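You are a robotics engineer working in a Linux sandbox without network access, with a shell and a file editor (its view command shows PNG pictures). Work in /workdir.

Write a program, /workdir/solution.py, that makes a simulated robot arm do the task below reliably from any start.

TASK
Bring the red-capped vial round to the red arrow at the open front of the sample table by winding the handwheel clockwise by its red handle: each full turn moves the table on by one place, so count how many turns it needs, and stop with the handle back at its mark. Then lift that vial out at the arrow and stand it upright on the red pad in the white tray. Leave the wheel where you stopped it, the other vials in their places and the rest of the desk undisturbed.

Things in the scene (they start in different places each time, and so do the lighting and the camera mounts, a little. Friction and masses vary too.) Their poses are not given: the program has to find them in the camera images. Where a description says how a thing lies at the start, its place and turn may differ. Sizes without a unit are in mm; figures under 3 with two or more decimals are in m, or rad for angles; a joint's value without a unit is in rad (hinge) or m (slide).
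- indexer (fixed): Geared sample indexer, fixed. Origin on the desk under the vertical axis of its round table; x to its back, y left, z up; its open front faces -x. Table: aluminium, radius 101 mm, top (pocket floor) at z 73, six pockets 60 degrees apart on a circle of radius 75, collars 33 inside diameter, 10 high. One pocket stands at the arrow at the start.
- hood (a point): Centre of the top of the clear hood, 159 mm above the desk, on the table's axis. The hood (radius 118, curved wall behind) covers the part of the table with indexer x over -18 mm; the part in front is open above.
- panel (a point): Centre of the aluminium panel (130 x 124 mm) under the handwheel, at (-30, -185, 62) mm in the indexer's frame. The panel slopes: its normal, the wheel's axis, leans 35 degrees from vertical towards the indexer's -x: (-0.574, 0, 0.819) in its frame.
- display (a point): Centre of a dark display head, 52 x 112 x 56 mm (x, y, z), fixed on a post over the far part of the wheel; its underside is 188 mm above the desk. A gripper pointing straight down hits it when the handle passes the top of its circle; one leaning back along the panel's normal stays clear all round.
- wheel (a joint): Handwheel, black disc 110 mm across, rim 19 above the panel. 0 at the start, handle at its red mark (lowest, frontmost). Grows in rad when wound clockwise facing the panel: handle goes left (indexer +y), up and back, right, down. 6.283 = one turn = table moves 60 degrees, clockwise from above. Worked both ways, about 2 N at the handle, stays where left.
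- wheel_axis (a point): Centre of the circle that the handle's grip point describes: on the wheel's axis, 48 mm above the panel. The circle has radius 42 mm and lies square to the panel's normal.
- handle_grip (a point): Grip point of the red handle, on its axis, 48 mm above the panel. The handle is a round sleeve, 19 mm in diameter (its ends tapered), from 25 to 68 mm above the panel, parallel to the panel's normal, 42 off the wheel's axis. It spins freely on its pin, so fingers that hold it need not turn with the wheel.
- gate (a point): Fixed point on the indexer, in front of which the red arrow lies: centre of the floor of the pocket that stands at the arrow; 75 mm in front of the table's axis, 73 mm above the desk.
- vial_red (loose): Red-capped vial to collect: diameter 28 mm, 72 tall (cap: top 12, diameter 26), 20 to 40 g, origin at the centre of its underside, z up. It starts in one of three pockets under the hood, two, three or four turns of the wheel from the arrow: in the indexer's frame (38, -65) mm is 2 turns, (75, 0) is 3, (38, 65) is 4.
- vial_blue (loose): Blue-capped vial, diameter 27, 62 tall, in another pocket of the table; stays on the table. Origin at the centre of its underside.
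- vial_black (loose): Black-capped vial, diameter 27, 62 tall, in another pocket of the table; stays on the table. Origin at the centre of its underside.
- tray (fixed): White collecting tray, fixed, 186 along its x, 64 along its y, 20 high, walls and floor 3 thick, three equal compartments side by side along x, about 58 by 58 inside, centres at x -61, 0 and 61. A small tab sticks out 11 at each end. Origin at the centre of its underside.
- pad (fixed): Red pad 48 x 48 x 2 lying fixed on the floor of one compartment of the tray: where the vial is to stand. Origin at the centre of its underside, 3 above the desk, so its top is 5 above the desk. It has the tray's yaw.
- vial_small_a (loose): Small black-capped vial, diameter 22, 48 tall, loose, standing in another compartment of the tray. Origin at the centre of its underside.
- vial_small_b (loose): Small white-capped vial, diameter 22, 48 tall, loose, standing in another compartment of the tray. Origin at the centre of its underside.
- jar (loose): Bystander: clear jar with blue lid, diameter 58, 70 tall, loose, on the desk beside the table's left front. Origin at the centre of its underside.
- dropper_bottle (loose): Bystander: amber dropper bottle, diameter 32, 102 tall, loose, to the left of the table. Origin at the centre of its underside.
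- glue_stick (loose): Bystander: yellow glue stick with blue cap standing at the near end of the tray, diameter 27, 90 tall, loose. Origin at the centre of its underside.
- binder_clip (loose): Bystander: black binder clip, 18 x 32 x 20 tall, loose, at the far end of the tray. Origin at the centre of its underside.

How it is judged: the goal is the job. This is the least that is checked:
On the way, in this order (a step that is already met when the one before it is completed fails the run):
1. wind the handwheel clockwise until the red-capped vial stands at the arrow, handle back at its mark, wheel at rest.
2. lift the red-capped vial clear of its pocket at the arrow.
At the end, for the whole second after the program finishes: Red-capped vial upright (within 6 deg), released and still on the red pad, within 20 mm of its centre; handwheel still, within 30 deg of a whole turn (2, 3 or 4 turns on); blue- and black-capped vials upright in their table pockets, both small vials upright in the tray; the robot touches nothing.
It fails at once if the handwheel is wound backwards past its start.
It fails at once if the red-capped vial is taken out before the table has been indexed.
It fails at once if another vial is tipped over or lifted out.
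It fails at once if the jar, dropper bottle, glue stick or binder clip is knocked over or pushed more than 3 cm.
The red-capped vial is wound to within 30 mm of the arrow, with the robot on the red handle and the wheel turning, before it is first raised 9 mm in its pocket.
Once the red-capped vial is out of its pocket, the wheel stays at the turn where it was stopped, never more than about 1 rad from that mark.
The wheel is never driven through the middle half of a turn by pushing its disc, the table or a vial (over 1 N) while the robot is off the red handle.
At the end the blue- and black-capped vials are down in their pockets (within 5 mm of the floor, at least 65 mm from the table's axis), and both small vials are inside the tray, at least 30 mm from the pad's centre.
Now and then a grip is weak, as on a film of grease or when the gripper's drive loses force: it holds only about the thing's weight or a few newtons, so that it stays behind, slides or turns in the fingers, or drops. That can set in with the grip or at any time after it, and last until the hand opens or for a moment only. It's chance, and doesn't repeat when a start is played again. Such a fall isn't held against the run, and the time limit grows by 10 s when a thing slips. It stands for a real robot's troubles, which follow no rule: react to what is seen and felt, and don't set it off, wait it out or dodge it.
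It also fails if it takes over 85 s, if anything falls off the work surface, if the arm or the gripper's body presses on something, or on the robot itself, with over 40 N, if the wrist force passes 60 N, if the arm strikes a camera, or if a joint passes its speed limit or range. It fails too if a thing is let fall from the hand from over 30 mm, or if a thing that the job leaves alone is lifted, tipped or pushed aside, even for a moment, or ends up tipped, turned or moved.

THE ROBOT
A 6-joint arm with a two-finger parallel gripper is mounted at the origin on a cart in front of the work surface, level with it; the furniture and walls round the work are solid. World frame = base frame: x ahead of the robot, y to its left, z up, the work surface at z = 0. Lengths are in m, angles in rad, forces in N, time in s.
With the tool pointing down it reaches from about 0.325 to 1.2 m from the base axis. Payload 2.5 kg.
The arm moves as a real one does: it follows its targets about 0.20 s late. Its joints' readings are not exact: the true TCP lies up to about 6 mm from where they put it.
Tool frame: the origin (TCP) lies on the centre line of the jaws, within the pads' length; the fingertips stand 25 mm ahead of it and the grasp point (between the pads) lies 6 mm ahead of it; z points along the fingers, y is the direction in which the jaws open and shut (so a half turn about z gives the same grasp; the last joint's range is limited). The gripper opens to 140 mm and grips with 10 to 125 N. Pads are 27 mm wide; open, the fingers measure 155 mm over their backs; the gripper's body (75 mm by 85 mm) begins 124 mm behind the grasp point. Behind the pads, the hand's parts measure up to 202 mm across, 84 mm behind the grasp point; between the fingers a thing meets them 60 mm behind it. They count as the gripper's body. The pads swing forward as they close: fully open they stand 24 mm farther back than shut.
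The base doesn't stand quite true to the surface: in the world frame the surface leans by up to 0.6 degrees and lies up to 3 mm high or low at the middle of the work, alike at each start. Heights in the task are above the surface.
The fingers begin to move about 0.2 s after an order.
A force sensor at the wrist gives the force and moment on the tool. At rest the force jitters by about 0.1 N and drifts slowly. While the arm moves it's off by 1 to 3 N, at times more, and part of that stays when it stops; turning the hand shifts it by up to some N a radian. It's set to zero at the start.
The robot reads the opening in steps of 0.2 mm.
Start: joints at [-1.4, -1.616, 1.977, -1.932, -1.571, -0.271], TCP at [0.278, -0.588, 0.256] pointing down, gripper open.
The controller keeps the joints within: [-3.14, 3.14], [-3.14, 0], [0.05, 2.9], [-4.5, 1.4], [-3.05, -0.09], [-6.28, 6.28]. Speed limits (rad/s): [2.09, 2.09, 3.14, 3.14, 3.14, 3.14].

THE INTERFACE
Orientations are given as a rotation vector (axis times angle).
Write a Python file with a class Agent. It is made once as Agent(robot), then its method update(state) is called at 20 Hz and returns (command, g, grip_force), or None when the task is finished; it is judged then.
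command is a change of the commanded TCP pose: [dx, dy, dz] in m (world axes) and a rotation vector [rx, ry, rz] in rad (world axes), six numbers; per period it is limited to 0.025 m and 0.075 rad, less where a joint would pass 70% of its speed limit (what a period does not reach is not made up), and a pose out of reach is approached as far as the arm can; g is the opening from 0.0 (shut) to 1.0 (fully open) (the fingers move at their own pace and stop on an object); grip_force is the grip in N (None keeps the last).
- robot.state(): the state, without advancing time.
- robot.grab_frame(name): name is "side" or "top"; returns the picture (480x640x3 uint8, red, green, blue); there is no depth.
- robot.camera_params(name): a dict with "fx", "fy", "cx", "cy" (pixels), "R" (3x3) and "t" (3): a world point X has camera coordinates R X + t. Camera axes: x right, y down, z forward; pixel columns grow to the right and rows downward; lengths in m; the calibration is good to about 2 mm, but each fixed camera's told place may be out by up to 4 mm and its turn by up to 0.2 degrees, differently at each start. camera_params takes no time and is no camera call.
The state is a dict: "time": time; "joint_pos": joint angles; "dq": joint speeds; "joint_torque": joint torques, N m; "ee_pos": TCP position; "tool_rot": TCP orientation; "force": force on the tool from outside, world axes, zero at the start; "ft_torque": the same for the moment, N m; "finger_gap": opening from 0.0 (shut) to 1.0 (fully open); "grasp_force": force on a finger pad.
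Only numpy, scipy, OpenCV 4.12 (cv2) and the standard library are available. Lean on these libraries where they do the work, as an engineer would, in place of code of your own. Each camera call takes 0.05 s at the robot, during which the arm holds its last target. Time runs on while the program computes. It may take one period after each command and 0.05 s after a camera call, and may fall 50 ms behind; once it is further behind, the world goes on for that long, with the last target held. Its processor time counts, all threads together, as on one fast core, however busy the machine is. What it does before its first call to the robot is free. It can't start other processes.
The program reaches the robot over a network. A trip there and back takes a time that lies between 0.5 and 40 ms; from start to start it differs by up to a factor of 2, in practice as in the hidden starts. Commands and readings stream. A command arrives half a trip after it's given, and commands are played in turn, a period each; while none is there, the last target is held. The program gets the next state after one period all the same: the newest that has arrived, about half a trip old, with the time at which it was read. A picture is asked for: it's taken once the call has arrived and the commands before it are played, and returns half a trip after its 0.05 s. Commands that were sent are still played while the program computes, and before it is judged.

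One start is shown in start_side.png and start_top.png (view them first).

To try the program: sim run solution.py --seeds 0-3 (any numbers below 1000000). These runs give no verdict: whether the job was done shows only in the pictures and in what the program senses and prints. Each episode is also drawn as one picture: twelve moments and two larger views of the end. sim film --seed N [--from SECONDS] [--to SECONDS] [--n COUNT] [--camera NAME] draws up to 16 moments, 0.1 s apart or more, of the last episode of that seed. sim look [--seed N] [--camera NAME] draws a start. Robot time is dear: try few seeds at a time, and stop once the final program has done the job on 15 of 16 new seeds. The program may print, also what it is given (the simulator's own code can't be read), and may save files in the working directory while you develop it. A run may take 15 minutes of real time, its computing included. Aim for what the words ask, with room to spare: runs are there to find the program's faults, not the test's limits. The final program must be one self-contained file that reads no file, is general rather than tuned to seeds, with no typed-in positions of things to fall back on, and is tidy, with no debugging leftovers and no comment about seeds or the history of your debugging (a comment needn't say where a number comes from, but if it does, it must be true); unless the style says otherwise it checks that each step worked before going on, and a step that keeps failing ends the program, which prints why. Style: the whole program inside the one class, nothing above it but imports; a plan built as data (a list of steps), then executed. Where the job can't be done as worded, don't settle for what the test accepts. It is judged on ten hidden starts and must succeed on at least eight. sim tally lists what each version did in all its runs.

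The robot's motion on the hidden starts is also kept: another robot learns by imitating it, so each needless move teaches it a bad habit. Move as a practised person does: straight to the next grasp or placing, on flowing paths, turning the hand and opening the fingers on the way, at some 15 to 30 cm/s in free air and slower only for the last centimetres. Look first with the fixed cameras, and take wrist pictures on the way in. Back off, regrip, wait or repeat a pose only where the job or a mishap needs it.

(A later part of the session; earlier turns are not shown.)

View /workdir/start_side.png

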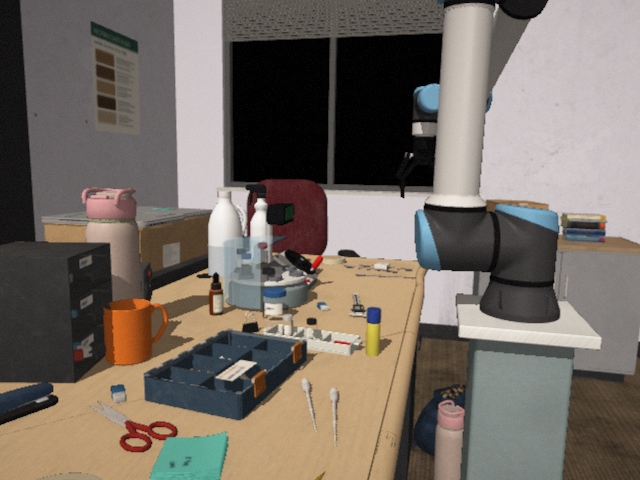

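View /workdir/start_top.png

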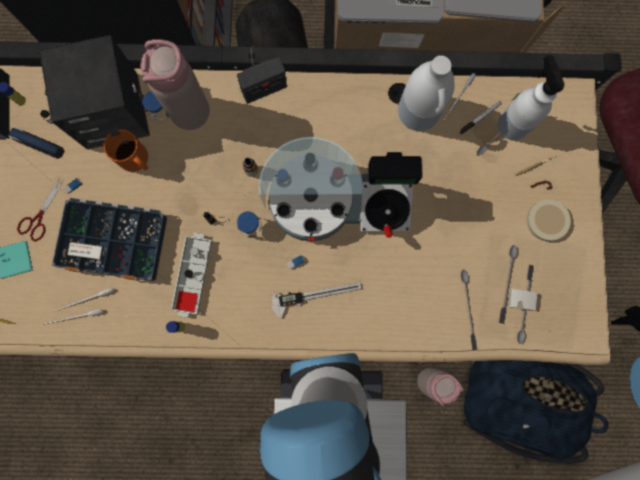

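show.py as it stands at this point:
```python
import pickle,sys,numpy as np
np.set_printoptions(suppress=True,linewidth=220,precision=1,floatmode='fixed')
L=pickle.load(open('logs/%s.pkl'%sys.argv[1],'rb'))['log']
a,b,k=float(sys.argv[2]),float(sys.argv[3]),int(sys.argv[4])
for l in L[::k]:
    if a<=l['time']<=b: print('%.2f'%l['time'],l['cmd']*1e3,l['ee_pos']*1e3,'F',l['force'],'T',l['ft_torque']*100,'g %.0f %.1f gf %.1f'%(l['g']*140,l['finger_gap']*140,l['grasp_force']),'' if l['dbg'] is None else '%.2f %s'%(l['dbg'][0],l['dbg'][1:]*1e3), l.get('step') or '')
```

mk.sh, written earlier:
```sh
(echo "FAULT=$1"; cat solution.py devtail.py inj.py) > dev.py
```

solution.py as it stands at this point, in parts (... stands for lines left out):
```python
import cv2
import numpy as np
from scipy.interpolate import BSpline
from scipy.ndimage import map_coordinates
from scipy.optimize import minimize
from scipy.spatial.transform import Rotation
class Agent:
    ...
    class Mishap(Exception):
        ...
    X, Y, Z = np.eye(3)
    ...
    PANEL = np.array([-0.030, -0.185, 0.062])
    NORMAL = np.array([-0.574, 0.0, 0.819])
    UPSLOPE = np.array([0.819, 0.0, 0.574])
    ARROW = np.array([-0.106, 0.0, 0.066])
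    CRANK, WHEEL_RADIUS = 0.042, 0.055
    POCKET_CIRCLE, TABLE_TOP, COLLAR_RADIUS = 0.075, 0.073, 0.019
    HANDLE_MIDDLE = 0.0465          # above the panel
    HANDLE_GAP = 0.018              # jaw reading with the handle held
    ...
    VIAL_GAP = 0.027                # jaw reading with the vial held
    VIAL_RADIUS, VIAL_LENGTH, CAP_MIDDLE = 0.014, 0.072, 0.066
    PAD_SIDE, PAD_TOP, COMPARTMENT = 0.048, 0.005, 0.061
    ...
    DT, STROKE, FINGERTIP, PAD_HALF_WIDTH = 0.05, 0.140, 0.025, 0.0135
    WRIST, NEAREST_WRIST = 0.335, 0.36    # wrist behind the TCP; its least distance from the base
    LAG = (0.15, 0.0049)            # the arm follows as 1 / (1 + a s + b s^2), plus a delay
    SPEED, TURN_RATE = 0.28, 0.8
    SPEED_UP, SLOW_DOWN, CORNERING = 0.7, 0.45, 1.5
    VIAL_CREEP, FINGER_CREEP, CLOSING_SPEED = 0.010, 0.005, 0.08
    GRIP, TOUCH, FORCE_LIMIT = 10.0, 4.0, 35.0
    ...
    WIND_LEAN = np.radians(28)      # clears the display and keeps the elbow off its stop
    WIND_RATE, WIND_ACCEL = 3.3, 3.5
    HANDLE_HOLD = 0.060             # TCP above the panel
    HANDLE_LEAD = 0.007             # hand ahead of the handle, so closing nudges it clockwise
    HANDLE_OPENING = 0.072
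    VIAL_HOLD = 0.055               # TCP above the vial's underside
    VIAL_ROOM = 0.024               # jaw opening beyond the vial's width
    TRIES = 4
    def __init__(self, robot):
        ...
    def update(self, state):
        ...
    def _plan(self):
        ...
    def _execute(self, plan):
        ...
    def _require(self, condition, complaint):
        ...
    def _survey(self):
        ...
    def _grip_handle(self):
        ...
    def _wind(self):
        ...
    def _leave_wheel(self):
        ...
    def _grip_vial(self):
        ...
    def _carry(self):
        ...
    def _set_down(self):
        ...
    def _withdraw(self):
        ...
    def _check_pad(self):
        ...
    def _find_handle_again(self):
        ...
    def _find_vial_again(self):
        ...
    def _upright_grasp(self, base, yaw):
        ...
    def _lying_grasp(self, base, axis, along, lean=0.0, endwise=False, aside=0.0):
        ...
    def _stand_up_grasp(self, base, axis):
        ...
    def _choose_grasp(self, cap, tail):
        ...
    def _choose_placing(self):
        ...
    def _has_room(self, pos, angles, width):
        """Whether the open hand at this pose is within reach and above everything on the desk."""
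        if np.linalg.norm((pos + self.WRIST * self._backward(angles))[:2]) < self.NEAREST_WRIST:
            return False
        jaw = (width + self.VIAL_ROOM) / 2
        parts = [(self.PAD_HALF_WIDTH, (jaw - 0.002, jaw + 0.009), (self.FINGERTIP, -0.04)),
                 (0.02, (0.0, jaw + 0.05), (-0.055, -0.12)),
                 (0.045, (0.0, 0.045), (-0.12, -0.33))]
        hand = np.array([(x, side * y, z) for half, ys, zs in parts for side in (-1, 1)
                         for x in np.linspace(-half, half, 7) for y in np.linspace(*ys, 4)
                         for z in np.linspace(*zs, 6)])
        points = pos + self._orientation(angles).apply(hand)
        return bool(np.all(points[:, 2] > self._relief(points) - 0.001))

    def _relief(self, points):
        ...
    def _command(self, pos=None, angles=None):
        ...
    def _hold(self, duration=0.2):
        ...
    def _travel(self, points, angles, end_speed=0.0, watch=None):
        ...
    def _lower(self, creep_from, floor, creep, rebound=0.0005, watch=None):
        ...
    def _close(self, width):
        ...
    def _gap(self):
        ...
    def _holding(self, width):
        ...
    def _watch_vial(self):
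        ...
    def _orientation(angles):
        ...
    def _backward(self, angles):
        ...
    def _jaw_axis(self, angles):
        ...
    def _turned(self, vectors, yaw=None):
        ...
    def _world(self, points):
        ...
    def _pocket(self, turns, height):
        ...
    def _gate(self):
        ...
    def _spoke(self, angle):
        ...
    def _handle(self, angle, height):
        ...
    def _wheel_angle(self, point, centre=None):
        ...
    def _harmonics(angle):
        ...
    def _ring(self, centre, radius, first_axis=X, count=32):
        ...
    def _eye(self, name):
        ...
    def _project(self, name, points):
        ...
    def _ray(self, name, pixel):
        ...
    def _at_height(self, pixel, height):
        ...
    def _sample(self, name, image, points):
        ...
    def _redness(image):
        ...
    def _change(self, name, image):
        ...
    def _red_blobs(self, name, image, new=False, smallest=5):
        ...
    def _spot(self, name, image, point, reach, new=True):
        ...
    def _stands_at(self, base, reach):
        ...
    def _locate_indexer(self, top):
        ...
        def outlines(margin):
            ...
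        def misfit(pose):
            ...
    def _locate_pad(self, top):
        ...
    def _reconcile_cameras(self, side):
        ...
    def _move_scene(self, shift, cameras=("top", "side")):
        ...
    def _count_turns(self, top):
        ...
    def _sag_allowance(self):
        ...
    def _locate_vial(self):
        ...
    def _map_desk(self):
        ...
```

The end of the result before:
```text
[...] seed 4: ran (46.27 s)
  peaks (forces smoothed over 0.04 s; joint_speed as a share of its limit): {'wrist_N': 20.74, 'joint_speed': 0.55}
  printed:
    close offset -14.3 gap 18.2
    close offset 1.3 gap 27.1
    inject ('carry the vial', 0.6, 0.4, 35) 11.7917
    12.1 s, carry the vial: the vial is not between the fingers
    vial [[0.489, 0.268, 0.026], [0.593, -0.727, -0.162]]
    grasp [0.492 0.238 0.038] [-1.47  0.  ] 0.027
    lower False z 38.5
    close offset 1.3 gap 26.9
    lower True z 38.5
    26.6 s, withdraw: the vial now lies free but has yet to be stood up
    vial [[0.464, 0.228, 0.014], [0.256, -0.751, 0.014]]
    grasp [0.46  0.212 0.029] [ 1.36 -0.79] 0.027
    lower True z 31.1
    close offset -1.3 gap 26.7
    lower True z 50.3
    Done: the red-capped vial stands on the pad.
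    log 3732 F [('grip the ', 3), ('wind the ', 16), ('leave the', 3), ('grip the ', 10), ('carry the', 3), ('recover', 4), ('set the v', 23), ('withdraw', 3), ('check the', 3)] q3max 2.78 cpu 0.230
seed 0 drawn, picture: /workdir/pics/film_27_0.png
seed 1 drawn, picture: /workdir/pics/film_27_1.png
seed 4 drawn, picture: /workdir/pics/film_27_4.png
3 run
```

```bash
cd /workdir; sim film --seed 4 --from 36 --to 46 --n 16
```

View /workdir/pics/film_27_1.png

View /workdir/pics/film_27_4.png

```text
picture: /workdir/pics/part_0_4.png
```

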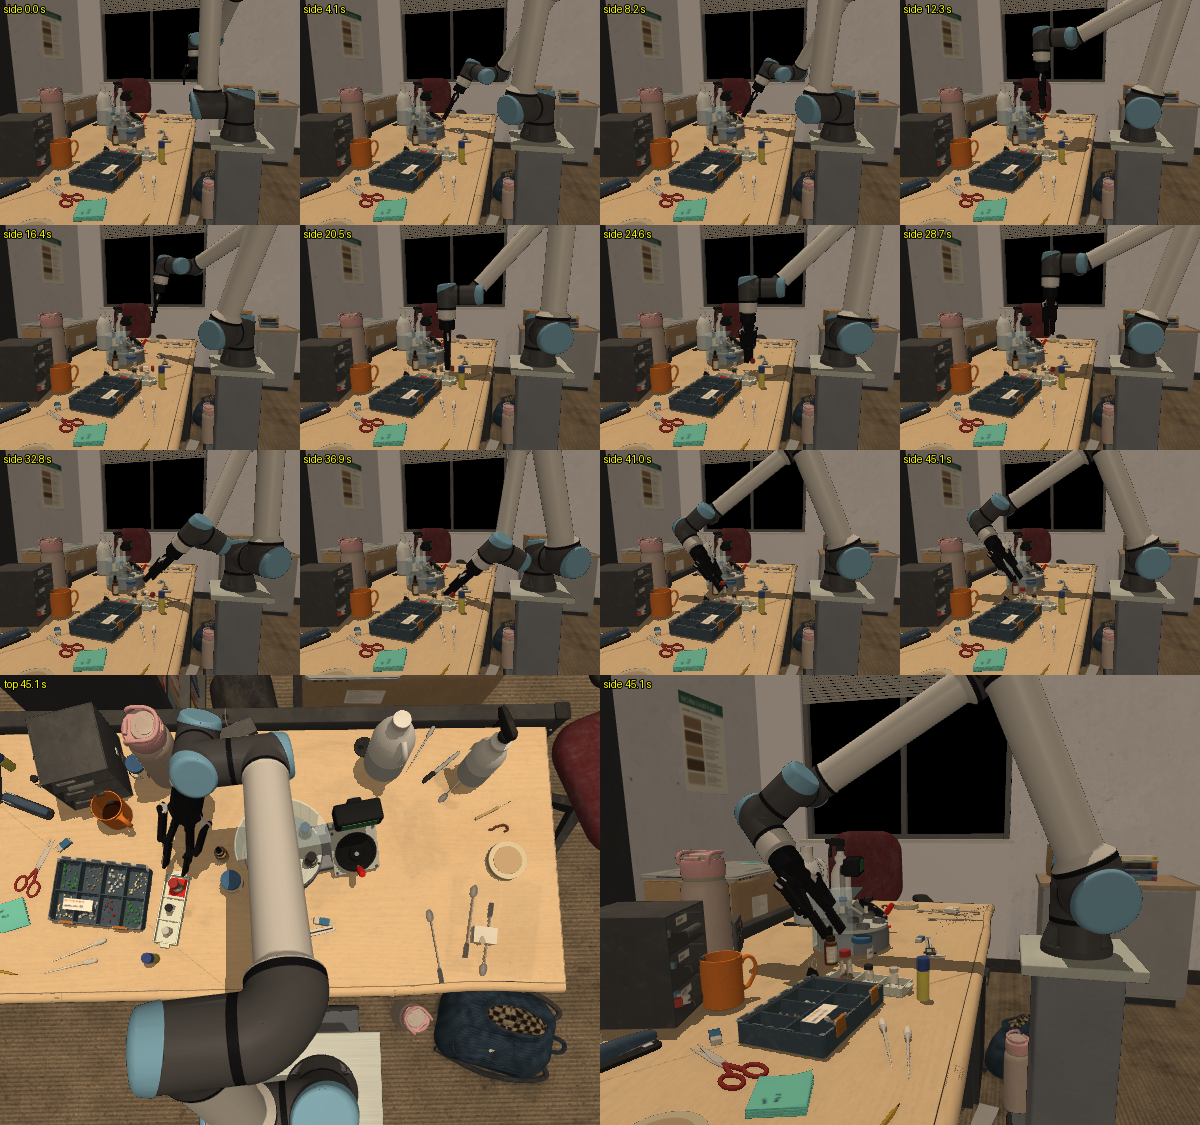

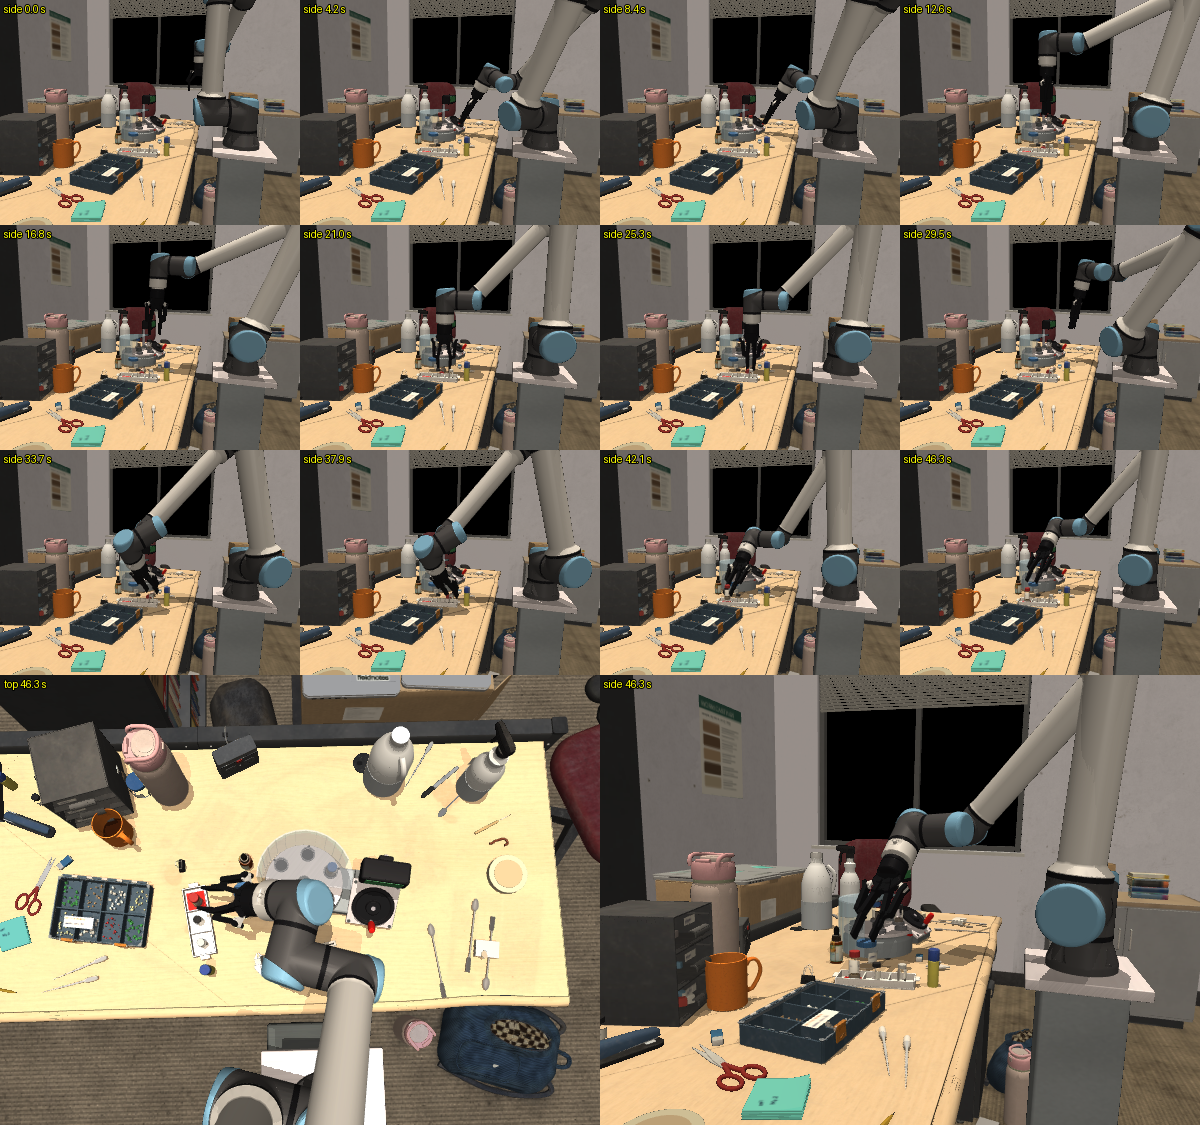

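```bash
cd /workdir; python3 - <<'E'
s=open('solution.py').read()
def R(a,b):
    global s
    assert a in s,a
    s=s.replace(a,b)
R("""        if np.linalg.norm((pos + self.WRIST * self._backward(angles))[:2]) < self.NEAREST_WRIST:
            return False
""","""        wrist = pos + self.WRIST * self._backward(angles)
        leans_over_back = wrist[0] > max(pos[0], self.origin[0]) + 0.05    # tall things stand there
        if leans_over_back or np.linalg.norm(wrist[:2]) < self.NEAREST_WRIST:
            return False
""")
open('solution.py','w').write(s)
E
sh mk.sh "{}"; sim run dev.py --seeds 20-27 | grep -v -E "drawn|printed"
```

```text
seed 20: ran (18.65 s)
  peaks (forces smoothed over 0.04 s; joint_speed as a share of its limit): {'wrist_N': 22.48, 'joint_speed': 0.45}
    shift [2.8 0.8 0. ]
    The red-capped vial is 3 turns from the arrow.
    close offset -8.3 gap 18.2
    shift [ 0.  -1.4  0. ]
    close offset -1.3 gap 26.9
    sag allowance 0.0 [0.004 0.618]
    lower True z 62.9
    Done: the red-capped vial stands on the pad.
    log 5881 F [('grip the ', 3), ('wind the ', 11), ('leave the', 2), ('grip the ', 4), ('carry the', 3), ('set the v', 24), ('withdraw', 2), ('check the', 2)] q3max 2.53 cpu 0.120
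seed 21: ran (20.42 s)
  peaks (forces smoothed over 0.04 s; joint_speed as a share of its limit): {'wrist_N': 18.58, 'joint_speed': 0.61}
    shift [-3.1 -0.7 -0. ]
    The red-capped vial is 4 turns from the arrow.
    close offset -14.3 gap 18.2
    shift [-1.2 -7.2  0. ]
    close offset 0.0 gap 26.7
    sag allowance 0.0 [0.003 0.573]
    lower True z 62.4
    Done: the red-capped vial stands on the pad.
    log 5308 F [('grip the ', 3), ('wind the ', 18), ('leave the', 4), ('grip the ', 3), ('carry the', 3), ('set the v', 20), ('withdraw', 2), ('check the', 1)] q3max 2.80 cpu 0.108
seed 22: ran (18.33 s)
  peaks (forces smoothed over 0.04 s; joint_speed as a share of its limit): {'wrist_N': 18.86, 'joint_speed': 0.45}
    shift [ 0.9  0.2 -0. ]
    The red-capped vial is 3 turns from the arrow.
    close offset -10.3 gap 18.2
    shift [ 0.2 -3.3  0. ]
    close offset 1.3 gap 27.1
    sag allowance 0.0 [0.004 0.481]
    lower True z 62.3
    Done: the red-capped vial stands on the pad.
    log 3427 F [('grip the ', 3), ('wind the ', 13), ('leave the', 2), ('grip the ', 3), ('carry the', 3), ('set the v', 21), ('withdraw', 2), ('check the', 2)] q3max 2.55 cpu 0.062
seed 23: ran (20.47 s)
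  peaks (forces smoothed over 0.04 s; joint_speed as a share of its limit): {'wrist_N': 18.89, 'joint_speed': 0.44}
    shift [ 1.4  0.3 -0. ]
    The red-capped vial is 4 turns from the arrow.
    close offset -12.2 gap 18.2
    shift [-0.8 -5.2  0. ]
    close offset -1.3 gap 26.9
    sag allowance 0.0 [0.004 0.649]
    lower True z 62.9
    Done: the red-capped vial stands on the pad.
    log 1360 F [('grip the ', 3), ('wind the ', 20), ('leave the', 2), ('grip the ', 3), ('carry the', 4), ('set the v', 21), ('withdraw', 3), ('check the', 1)] q3max 2.58 cpu 0.063
seed 24: ran (17.0 s)
  peaks (forces smoothed over 0.04 s; joint_speed as a share of its limit): {'wrist_N': 16.4, 'joint_speed': 0.63}
    shift [1.9 0.5 0. ]
    The red-capped vial is 2 turns from the arrow.
    close offset -16.3 gap 18.2
    shift [ 0.1 -9.3  0. ]
    close offset 0.0 gap 27.6
    sag allowance 0.0 [0.005 0.543]
    lower True z 62.4
    Done: the red-capped vial stands on the pad.
    log 3476 F [('grip the ', 3), ('wind the ', 17), ('leave the', 3), ('grip the ', 4), ('carry the', 4), ('set the v', 18), ('withdraw', 2), ('check the', 2)] q3max 2.74 cpu 0.153
seed 25: ran (18.57 s)
  peaks (forces smoothed over 0.04 s; joint_speed as a share of its limit): {'wrist_N': 23.58, 'joint_speed': 0.48}
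    shift [0.7 0.2 0. ]
    The red-capped vial is 3 turns from the arrow.
    close offset -8.3 gap 18.2
    shift [-0.1 -1.4  0. ]
    close offset 1.3 gap 26.9
    sag allowance 0.0 [0.005 0.487]
    lower True z 66.3
    Done: the red-capped vial stands on the pad.
    log 0640 F [('grip the ', 4), ('wind the ', 17), ('leave the', 3), ('grip the ', 3), ('carry the', 4), ('set the v', 26), ('withdraw', 2), ('check the', 1)] q3max 2.67 cpu 0.041
seed 26: ran (20.57 s)
  peaks (forces smoothed over 0.04 s; joint_speed as a share of its limit): {'wrist_N': 20.73, 'joint_speed': 0.51}
    shift [ 1.3  0.3 -0. ]
    The red-capped vial is 4 turns from the arrow.
    close offset -16.2 gap 18.2
    shift [ 0.8 -9.1  0. ]
    close offset 0.0 gap 27.4
    sag allowance 0.0 [-0.001  0.618]
    lower True z 62.0
    Done: the red-capped vial stands on the pad.
    log 7096 F [('grip the ', 3), ('wind the ', 21), ('leave the', 4), ('grip the ', 4), ('carry the', 3), ('set the v', 17), ('withdraw', 2), ('check the', 1)] q3max 2.66 cpu 0.116
seed 27: ran (16.65 s)
  peaks (forces smoothed over 0.04 s; joint_speed as a share of its limit): {'wrist_N': 18.99, 'joint_speed': 0.44}
    shift [-3.7 -0.9  0. ]
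    The red-capped vial is 2 turns from the arrow.
    close offset -10.3 gap 18.2
    shift [-0.2 -3.3  0. ]
    close offset 1.3 gap 26.9
    sag allowance 0.0 [0.004 0.505]
    lower True z 62.3
    Done: the red-capped vial stands on the pad.
    log 6438 F [('grip the ', 3), ('wind the ', 19), ('leave the', 2), ('grip the ', 4), ('carry the', 3), ('set the v', 21), ('withdraw', 3), ('check the', 2)] q3max 2.63 cpu 0.166
8 run
```

```bash
cd /workdir; cat > chk.py <<'E'
import pickle,sys,numpy as np
np.set_printoptions(suppress=True,precision=2,linewidth=200)
lim=np.array([2.09,2.09,3.14,3.14,3.14,3.14])
for t in sys.argv[1:]:
    L=pickle.load(open('logs/%s.pkl'%t,'rb'))['log']
    dq=np.abs([l['dq'] for l in L])/lim;i,j=np.unravel_index(dq.argmax(),dq.shape)
    g=[l['grasp_force'] for l in L if l['step'] in('wind the wheel','carry the vial')]
    gap=[l['finger_gap']*140 for l in L if l['step']=='carry the vial']
    print(t,'peak %.2f joint %d t %.1f %s'%(dq.max(),j,L[i]['time'],L[i]['step']),'drift',(L[-1]['cmd']-L[-1]['ee_pos'])*1e3,'gf %.1f %.1f'%(min(g),max(g)),'gap %.1f %.1f'%(min(gap),max(gap)))
E
python3 chk.py 5881 5308 3427 1360 3476 0640 7096 6438 9582 3732; python3 show.py 0640 13 17 2;  python3 show.py 3476 9 11.5 1 | cut -c1-100
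```

```text
5881 peak 0.45 joint 0 t 11.4 grip the vial drift [-0.14 -0.05  0.93] gf 11.2 12.5 gap 26.9 26.9
5308 peak 0.61 joint 0 t 13.3 grip the vial drift [-0.13 -0.05  0.9 ] gf 10.6 12.9 gap 26.7 26.7
3427 peak 0.45 joint 0 t 11.4 grip the vial drift [-0.14 -0.03  0.92] gf 10.5 12.5 gap 27.1 27.1
1360 peak 0.44 joint 0 t 13.3 grip the vial drift [-0.14 -0.04  0.92] gf 10.8 13.0 gap 26.9 26.9
3476 peak 0.63 joint 0 t 9.9 grip the vial drift [-0.13 -0.04  0.89] gf 6.8 12.8 gap 27.4 27.6
0640 peak 0.48 joint 0 t 11.9 grip the vial drift [-0.13 -0.04  0.89] gf 3.3 15.0 gap 26.4 27.1
7096 peak 0.51 joint 0 t 13.8 grip the vial drift [-0.13 -0.04  0.85] gf 6.3 13.1 gap 27.1 27.4
6438 peak 0.44 joint 0 t 9.6 grip the vial drift [-0.13 -0.06  0.92] gf 11.1 13.1 gap 26.9 26.9
9582 peak 0.65 joint 0 t 32.1 grip the vial drift [ 0.37 -0.23  1.06] gf 0.0 13.3 gap 26.7 32.7
3732 peak 0.55 joint 0 t 9.7 grip the vial drift [-0.28 -0.5   1.01] gf 0.0 12.6 gap 26.7 32.9
13.08 [536.2   9.3 128.0] [536.2   9.3 128.4] F [-0.3  0.1  0.1] T [-0.8 -0.6 -0.0] g 19 39.6 gf 0.0  grip the vial
13.18 [536.2   9.3 128.0] [536.2   9.3 128.2] F [-0.2  0.1  0.0] T [ 0.4 -0.7 -0.2] g 11 31.5 gf 0.0  grip the vial
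13.28 [536.2   9.3 129.7] [536.4   9.2 128.2] F [-0.2  0.1  2.4] T [-2.9  8.6  0.0] g 0 26.9 gf 10.9  carry the vial
13.38 [536.2   9.3 138.5] [536.4   9.2 128.2] F [-0.3 -0.1  1.9] T [-5.9  9.0 -0.7] g 0 26.9 gf 10.8  carry the vial
13.48 [536.2   9.3 154.2] [536.1   9.3 129.6] F [-0.3  0.1 -0.7] T [-1.5  0.9 -0.3] g 0 26.7 gf 11.1  carry the vial
13.58 [536.2   9.4 176.2] [536.0   9.3 135.5] F [-0.6 -0.5 -1.2] T [ 0.5 -0.0  0.0] g 0 27.1 gf 3.3  carry the vial
13.68 [533.0  17.7 193.2] [536.1   9.3 147.5] F [-0.6 -0.2 -1.3] T [-1.3  0.2 -0.3] g 0 26.4 gf 14.8  carry the vial
13.78 [525.5  37.1 201.5] [536.1  10.0 164.9] F [ 0.3 -1.3  0.5] T [-14.6  -5.6  -0.7] g 0 26.4 gf 14.8  carry the vial
13.88 [516.1  63.3 203.0] [534.3  15.6 182.1] F [-0.1 -0.7 -0.1] T [-24.4 -10.0  -0.5] g 0 26.4 gf 14.8  carry the vial
13.98 [516.1  91.1 202.3] [529.1  29.7 193.9] F [-0.0 -2.5 -0.2] T [-18.7  -7.5  -1.2] g 0 26.4 gf 14.8  carry the vial
14.08 [523.2 118.1 201.3] [522.3  51.0 199.6] F [-1.7 -1.2  0.6] T [-10.0  11.9  -0.1] g 0 26.4 gf 14.8  carry the vial
14.18 [534.1 143.9 200.0] [519.6  76.1 201.4] F [-1.4  0.0  0.2] T [-3.1 13.7 -0.3] g 0 26.4 gf 14.8  carry the vial
14.28 [547.1 168.6 198.7] [522.6 102.1 201.4] F [2.1 1.4 1.5] T [-0.1 11.9 -0.8] g 0 26.4 gf 14.8  carry the vial
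14.38 [561.6 192.5 197.2] [530.4 127.8 200.8] F [0.8 0.6 1.3] T [-0.4  7.3  0.2] g 0 26.4 gf 14.8  carry the vial
14.48 [576.9 215.9 195.5] [541.4 152.8 199.7] F [ 0.7 -0.1  1.2] T [ 1.5  5.4 -0.3] g 0 26.4 gf 14.8  carry the vial
14.58 [592.3 239.0 191.9] [554.5 177.1 198.5] F [1.3 0.9 1.1] T [ 0.8  3.1 -0.3] g 0 26.4 gf 14.8  carry the vial
14.68 [607.3 261.6 185.2] [568.9 200.9 196.9] F [-1.2 -1.2  0.1] T [ 0.4 -0.2 -1.3] g 0 26.4 gf 14.8  carry the vial
14.78 [621.3 282.8 173.5] [584.0 224.3 194.0] F [-0.8  0.4 -1.4] T [ 0.2 -1.4 -0.7] g 0 26.4 gf 14.8  carry the vial
14.88 [632.4 299.5 154.4] [599.0 247.2 188.6] F [0.2 1.5 0.4] T [ 1.6 -1.7 -0.4] g 0 26.4 gf 14.8  carry the vial
14.98 [637.3 306.9 131.9] [613.4 268.8 179.1] F [2.8 2.3 1.6] T [ 7.7 -5.4 -0.8] g 0 26.4 gf 14.8  carry the vial
15.08 [637.9 307.7 120.0] [625.4 287.1 163.9] F [0.4 2.3 0.3] T [ 16.4 -12.0   0.3] g 0 26.4 gf 14.8  carry the vial
15.25 [637.9 307.7 102.0] [635.0 303.1 133.3] F [ 0.3  0.5 -1.6] T [10.0 -6.9 -0.7] g 0 26.4 gf 14.8  set the vial down
15.35 [637.9 307.7  85.1] [636.9 306.1 122.9] F [-0.3  1.0  1.0] T [ 3.5 -4.6 -0.1] g 0 26.4 gf 14.8  set the vial down
15.45 [637.9 307.7  72.9] [637.9 307.2 109.8] F [ 0.6 -0.7  0.4] T [-0.3 -2.9 -0.1] g 0 26.4 gf 14.8  set the vial down
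15.55 [637.9 307.7  65.8] [638.0 307.6  94.6] F [ 0.5 -0.5 -0.6] T [-1.0 -0.9 -0.6] g 0 26.4 gf 14.8  set the vial down
15.65 [637.9 307.7  64.5] [637.9 307.6  81.2] F [ 0.7 -0.5 -1.3] T [-1.6 -0.2  0.2] g 0 26.4 gf 14.8  set the vial down
15.75 [637.9 307.7  63.5] [637.7 307.6  71.9] F [-0.1  0.0 -1.0] T [-1.0 -0.7 -1.2] g 0 26.4 gf 14.8  set the vial down
15.85 [637.9 307.7  62.5] [637.7 307.6  67.1] F [-0.4 -0.2 -0.4] T [-0.6 -1.7 -1.0] g 0 26.4 gf 14.8  set the vial down
15.95 [637.9 307.7  66.3] [638.6 307.9  65.7] F [-3.5 -0.4 22.7] T [-47.4 129.7  -2.8] g 45 26.4 gf 16.8  set the vial down
16.05 [637.9 307.7  66.3] [639.1 308.0  65.8] F [-1.9  0.0 14.0] T [-19.3  61.8  -1.4] g 45 26.4 gf 16.1  set the vial down
16.15 [637.9 307.7  66.3] [638.5 307.8  66.0] F [0.3 0.2 2.1] T [ -0.9 -18.1   0.5] g 45 26.4 gf 15.1  set the vial down
16.25 [637.9 307.7  71.6] [638.0 307.7  66.1] F [-0.1  0.1  0.2] T [-1.2 -0.2  0.4] g 45 43.7 gf 0.0  withdraw
16.35 [637.9 307.7  83.8] [637.8 307.7  66.6] F [-0.3  0.4 -0.7] T [-1.6 -1.3  0.0] g 45 45.1 gf 0.0  withdraw
16.45 [637.9 307.7 103.1] [637.7 307.7  70.1] F [-0.1  0.3 -1.2] T [-1.0 -0.4 -0.0] g 45 45.1 gf 0.0  withdraw
16.55 [637.9 307.7 122.7] [637.7 307.6  79.0] F [-0.4  0.7 -0.9] T [-0.0 -1.0 -0.6] g 45 45.1 gf 0.0  withdraw
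16.65 [637.9 307.7 137.6] [637.8 307.7  93.9] F [ 0.5  1.3 -0.6] T [-0.4 -1.4 -0.1] g 45 45.1 gf 0.0  withdraw
16.75 [637.9 307.7 147.4] [638.1 307.8 111.6] F [-0.3 -0.3  2.0] T [-0.8 -0.7 -0.6] g 45 45.1 gf 0.0  withdraw
16.85 [637.9 307.7 151.3] [638.3 307.8 127.6] F [-0.4  0.4  1.4] T [-0.2 -0.9 -0.9] g 45 45.1 gf 0.0  withdraw
16.95 [637.9 307.7 151.3] [638.3 307.8 139.8] F [ 0.5 -0.2  1.0] T [-0.8 -0.7 -0.4] g 45 45.1 gf 0.0  check the pad
9.10 [ 426.0 -198.6   89.8] [ 428.4 -198.7   85.2] F [ 0.2 -0.3  0.0] T [ -1.6 111.4   1.6] g 51 50.
9.15 [ 423.6 -198.3   94.5] [ 428.4 -198.7   85.2] F [ 0.2 -0.3 -0.2] T [ -2.2 111.5   0.3] g 51 51.
9.20 [ 420.7 -197.6  100.8] [ 428.2 -198.6   85.6] F [ 0.6 -0.4 -0.5] T [ -3.1 111.7   1.7] g 51 51.
9.25 [ 417.2 -196.2  108.7] [ 427.6 -198.6   86.6] F [ 0.7 -0.3 -1.2] T [ -1.3 111.9   1.0] g 51 51.
9.30 [ 413.6 -193.5  118.2] [ 426.5 -198.4   88.6] F [ 0.3  0.1 -1.2] T [ -2.6 112.7   0.1] g 51 51.
9.35 [ 410.2 -189.0  129.0] [ 424.8 -198.2   91.9] F [ 0.4  0.2 -0.5] T [ -4.7 113.8   1.4] g 51 51.
9.40 [ 407.6 -181.9  140.8] [ 422.6 -197.8   96.6] F [-0.0 -0.4 -0.8] T [ -6.0 114.7  -0.9] g 51 51.
9.45 [ 406.5 -173.0  151.5] [ 420.0 -196.8  102.8] F [-0.2 -0.9 -0.4] T [-10.1 117.5  -2.7] g 51 51.
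9.50 [ 406.9 -162.7  160.9] [ 417.0 -195.0  110.4] F [-0.6 -1.7 -0.1] T [-14.3 121.9  -5.3] g 51 51.
9.55 [ 408.5 -151.3  169.0] [ 414.3 -191.7  119.4] F [-0.1 -0.9  0.0] T [-15.9 124.1  -6.0] g 51 51.
9.60 [ 411.1 -139.4  175.8] [ 411.9 -186.9  129.0] F [-1.4 -1.3 -0.2] T [-17.4 123.9  -6.8] g 51 51.
9.65 [ 414.4 -127.1  181.5] [ 410.4 -180.3  138.8] F [-1.3 -2.7  1.0] T [-17.3 120.5  -5.8] g 51 51.
9.70 [ 418.4 -114.5  186.3] [ 409.8 -172.0  148.2] F [-2.3 -3.0  1.7] T [-14.9 115.1  -4.5] g 51 51.
9.75 [ 422.8 -101.9  190.4] [ 410.1 -162.3  156.8] F [-2.4 -2.7  1.4] T [-11.0 108.7  -3.1] g 51 51.
9.80 [427.2 -89.2 194.1] [ 411.3 -151.6  164.6] F [-1.4 -2.3  0.7] T [-8.6 99.2 -1.7] g 51 51.1 gf 0
9.85 [431.7 -76.4 197.5] [ 413.2 -140.1  171.5] F [-1.1 -0.2 -0.4] T [-6.9 92.1 -0.9] g 51 51.1 gf 0
9.90 [436.3 -63.6 200.3] [ 415.9 -128.2  177.6] F [-0.1  0.3 -1.6] T [-5.0 81.8 -0.3] g 51 51.1 gf 0
9.95 [440.5 -51.7 202.2] [ 419.1 -116.0  182.9] F [-0.2  0.6  1.2] T [-5.5 72.4  1.5] g 51 51.1 gf 0
10.00 [444.3 -40.8 203.2] [ 422.8 -103.6  187.7] F [ 1.0  2.4 -0.1] T [-5.6 60.1  1.0] g 51 51.1 gf 
10.05 [447.8 -31.0 203.0] [426.8 -91.2 191.9] F [0.4 0.0 0.1] T [-4.3 49.3  1.8] g 51 51.1 gf 0.0  g
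10.10 [450.7 -22.6 201.0] [431.1 -78.9 195.5] F [ 1.7  1.0 -0.2] T [-0.6 35.8  2.0] g 51 51.1 gf 0.0
10.15 [452.9 -16.3 196.7] [435.3 -67.0 198.3] F [-0.8  2.0 -0.2] T [ 2.4 25.9  2.2] g 51 51.1 gf 0.0
10.20 [453.9 -13.7 190.7] [439.5 -55.7 200.2] F [0.1 1.1 1.8] T [ 4.4 16.6  1.5] g 51 51.1 gf 0.0  g
10.25 [454.0 -13.4 183.2] [443.3 -45.2 201.1] F [-0.1  0.5  3.1] T [9.3 9.2 1.7] g 51 51.1 gf 0.0  g
10.30 [454.0 -13.4 174.0] [446.7 -35.9 200.4] F [0.3 1.9 1.4] T [15.2  1.9  1.9] g 51 51.1 gf 0.0  g
10.35 [454.0 -13.4 163.8] [449.4 -28.4 198.1] F [-0.3  1.5  1.1] T [20.4 -1.7  2.2] g 51 51.1 gf 0.0
10.40 [454.0 -13.4 154.8] [451.3 -22.9 194.1] F [0.1 0.8 0.2] T [17.2 -2.7  2.9] g 51 51.1 gf 0.0  g
10.45 [454.0 -13.4 147.0] [452.6 -19.3 188.5] F [ 0.3  0.4 -0.3] T [12.7 -2.4  1.4] g 51 51.1 gf 0.0
10.50 [454.0 -13.4 140.5] [453.4 -17.1 181.4] F [ 1.4 -0.7  1.7] T [ 8.1 -3.8  1.5] g 51 51.1 gf 0.0
10.55 [454.0 -13.4 135.2] [453.8 -15.7 173.3] F [ 0.6 -0.6 -0.2] T [ 5.8 -0.2  1.1] g 51 51.1 gf 0.0
10.60 [454.0 -13.4 131.2] [454.0 -14.8 165.0] F [0.6 0.1 0.4] T [ 3.1 -2.0  0.6] g 51 51.1 gf 0.0  g
10.65 [454.0 -13.4 128.5] [454.1 -14.3 157.1] F [-0.4  0.6  0.2] T [ 1.5 -0.6  1.0] g 51 51.1 gf 0.0
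10.70 [454.0 -13.4 128.0] [454.1 -14.0 149.9] F [-0.0  0.6 -0.7] T [ 0.2 -1.1  1.3] g 51 51.1 gf 0.0
10.75 [454.0 -13.4 128.0] [454.0 -13.8 143.6] F [ 0.4  0.5 -0.1] T [ 0.4  0.3 -0.3] g 47 51.1 gf 0.0
10.80 [454.0 -13.4 128.0] [454.0 -13.6 138.5] F [ 1.3 -0.5 -0.9] T [-0.5 -0.8  0.4] g 43 51.1 gf 0.0
10.85 [454.0 -13.4 128.0] [453.9 -13.5 134.6] F [ 0.4 -0.5 -0.6] T [-0.3  0.8  0.7] g 39 51.1 gf 0.0
10.90 [454.0 -13.4 128.0] [453.8 -13.5 132.0] F [ 0.3 -0.0 -0.7] T [0.3 0.7 0.7] g 35 51.1 gf 0.0  g
10.95 [454.0 -13.4 128.0] [453.8 -13.4 130.4] F [ 0.4  0.1 -0.5] T [-0.9 -0.0  1.1] g 31 51.1 gf 0.0
11.00 [454.0 -13.4 128.0] [453.9 -13.4 129.4] F [ 0.2  0.3 -0.2] T [-0.9  1.0 -0.1] g 27 47.6 gf 0.0
11.05 [454.0 -13.4 128.0] [453.9 -13.4 128.8] F [-0.3  0.3 -0.1] T [-0.2  0.6  0.9] g 23 43.5 gf 0.0
11.10 [454.0 -13.4 128.0] [453.9 -13.4 128.5] F [-0.2 -0.0  0.2] T [-0.1  0.7  0.9] g 19 39.6 gf 0.0
11.15 [454.0 -13.4 128.0] [453.9 -13.4 128.3] F [ 0.1 -0.1  0.3] T [0.2 0.6 1.1] g 15 35.6 gf 0.0  g
11.20 [454.0 -13.4 128.0] [453.9 -13.4 128.2] F [-0.1 -0.1  0.3] T [-0.2 -0.3  0.7] g 11 31.5 gf 0.0
11.25 [454.0 -13.4 129.7] [454.0 -13.4 128.1] F [-0.6  0.6  4.1] T [35.6  1.9 -0.1] g 0 27.6 gf 6.8 
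11.30 [454.0 -13.4 133.2] [454.1 -13.5 128.2] F [-0.3  0.1  2.8] T [14.5  7.1  1.7] g 0 27.4 gf 9.6 
11.35 [454.0 -13.4 138.5] [454.1 -13.5 128.2] F [-0.3 -0.1  2.2] T [13.7  6.2  2.0] g 0 27.4 gf 9.6 
11.40 [454.0 -13.4 145.5] [454.0 -13.4 128.5] F [-0.3 -0.1 -0.6] T [-0.2  2.3  0.5] g 0 27.4 gf 9.7 
11.45 [454.0 -13.4 154.2] [453.8 -13.4 129.6] F [-0.6  0.2 -1.2] T [0.3 1.2 0.6] g 0 27.4 gf 9.7  ca
11.50 [454.0 -13.4 164.7] [453.8 -13.4 131.9] F [-0.6  0.1 -0.5] T [0.1 1.1 0.6] g 0 27.4 gf 9.7  ca
```

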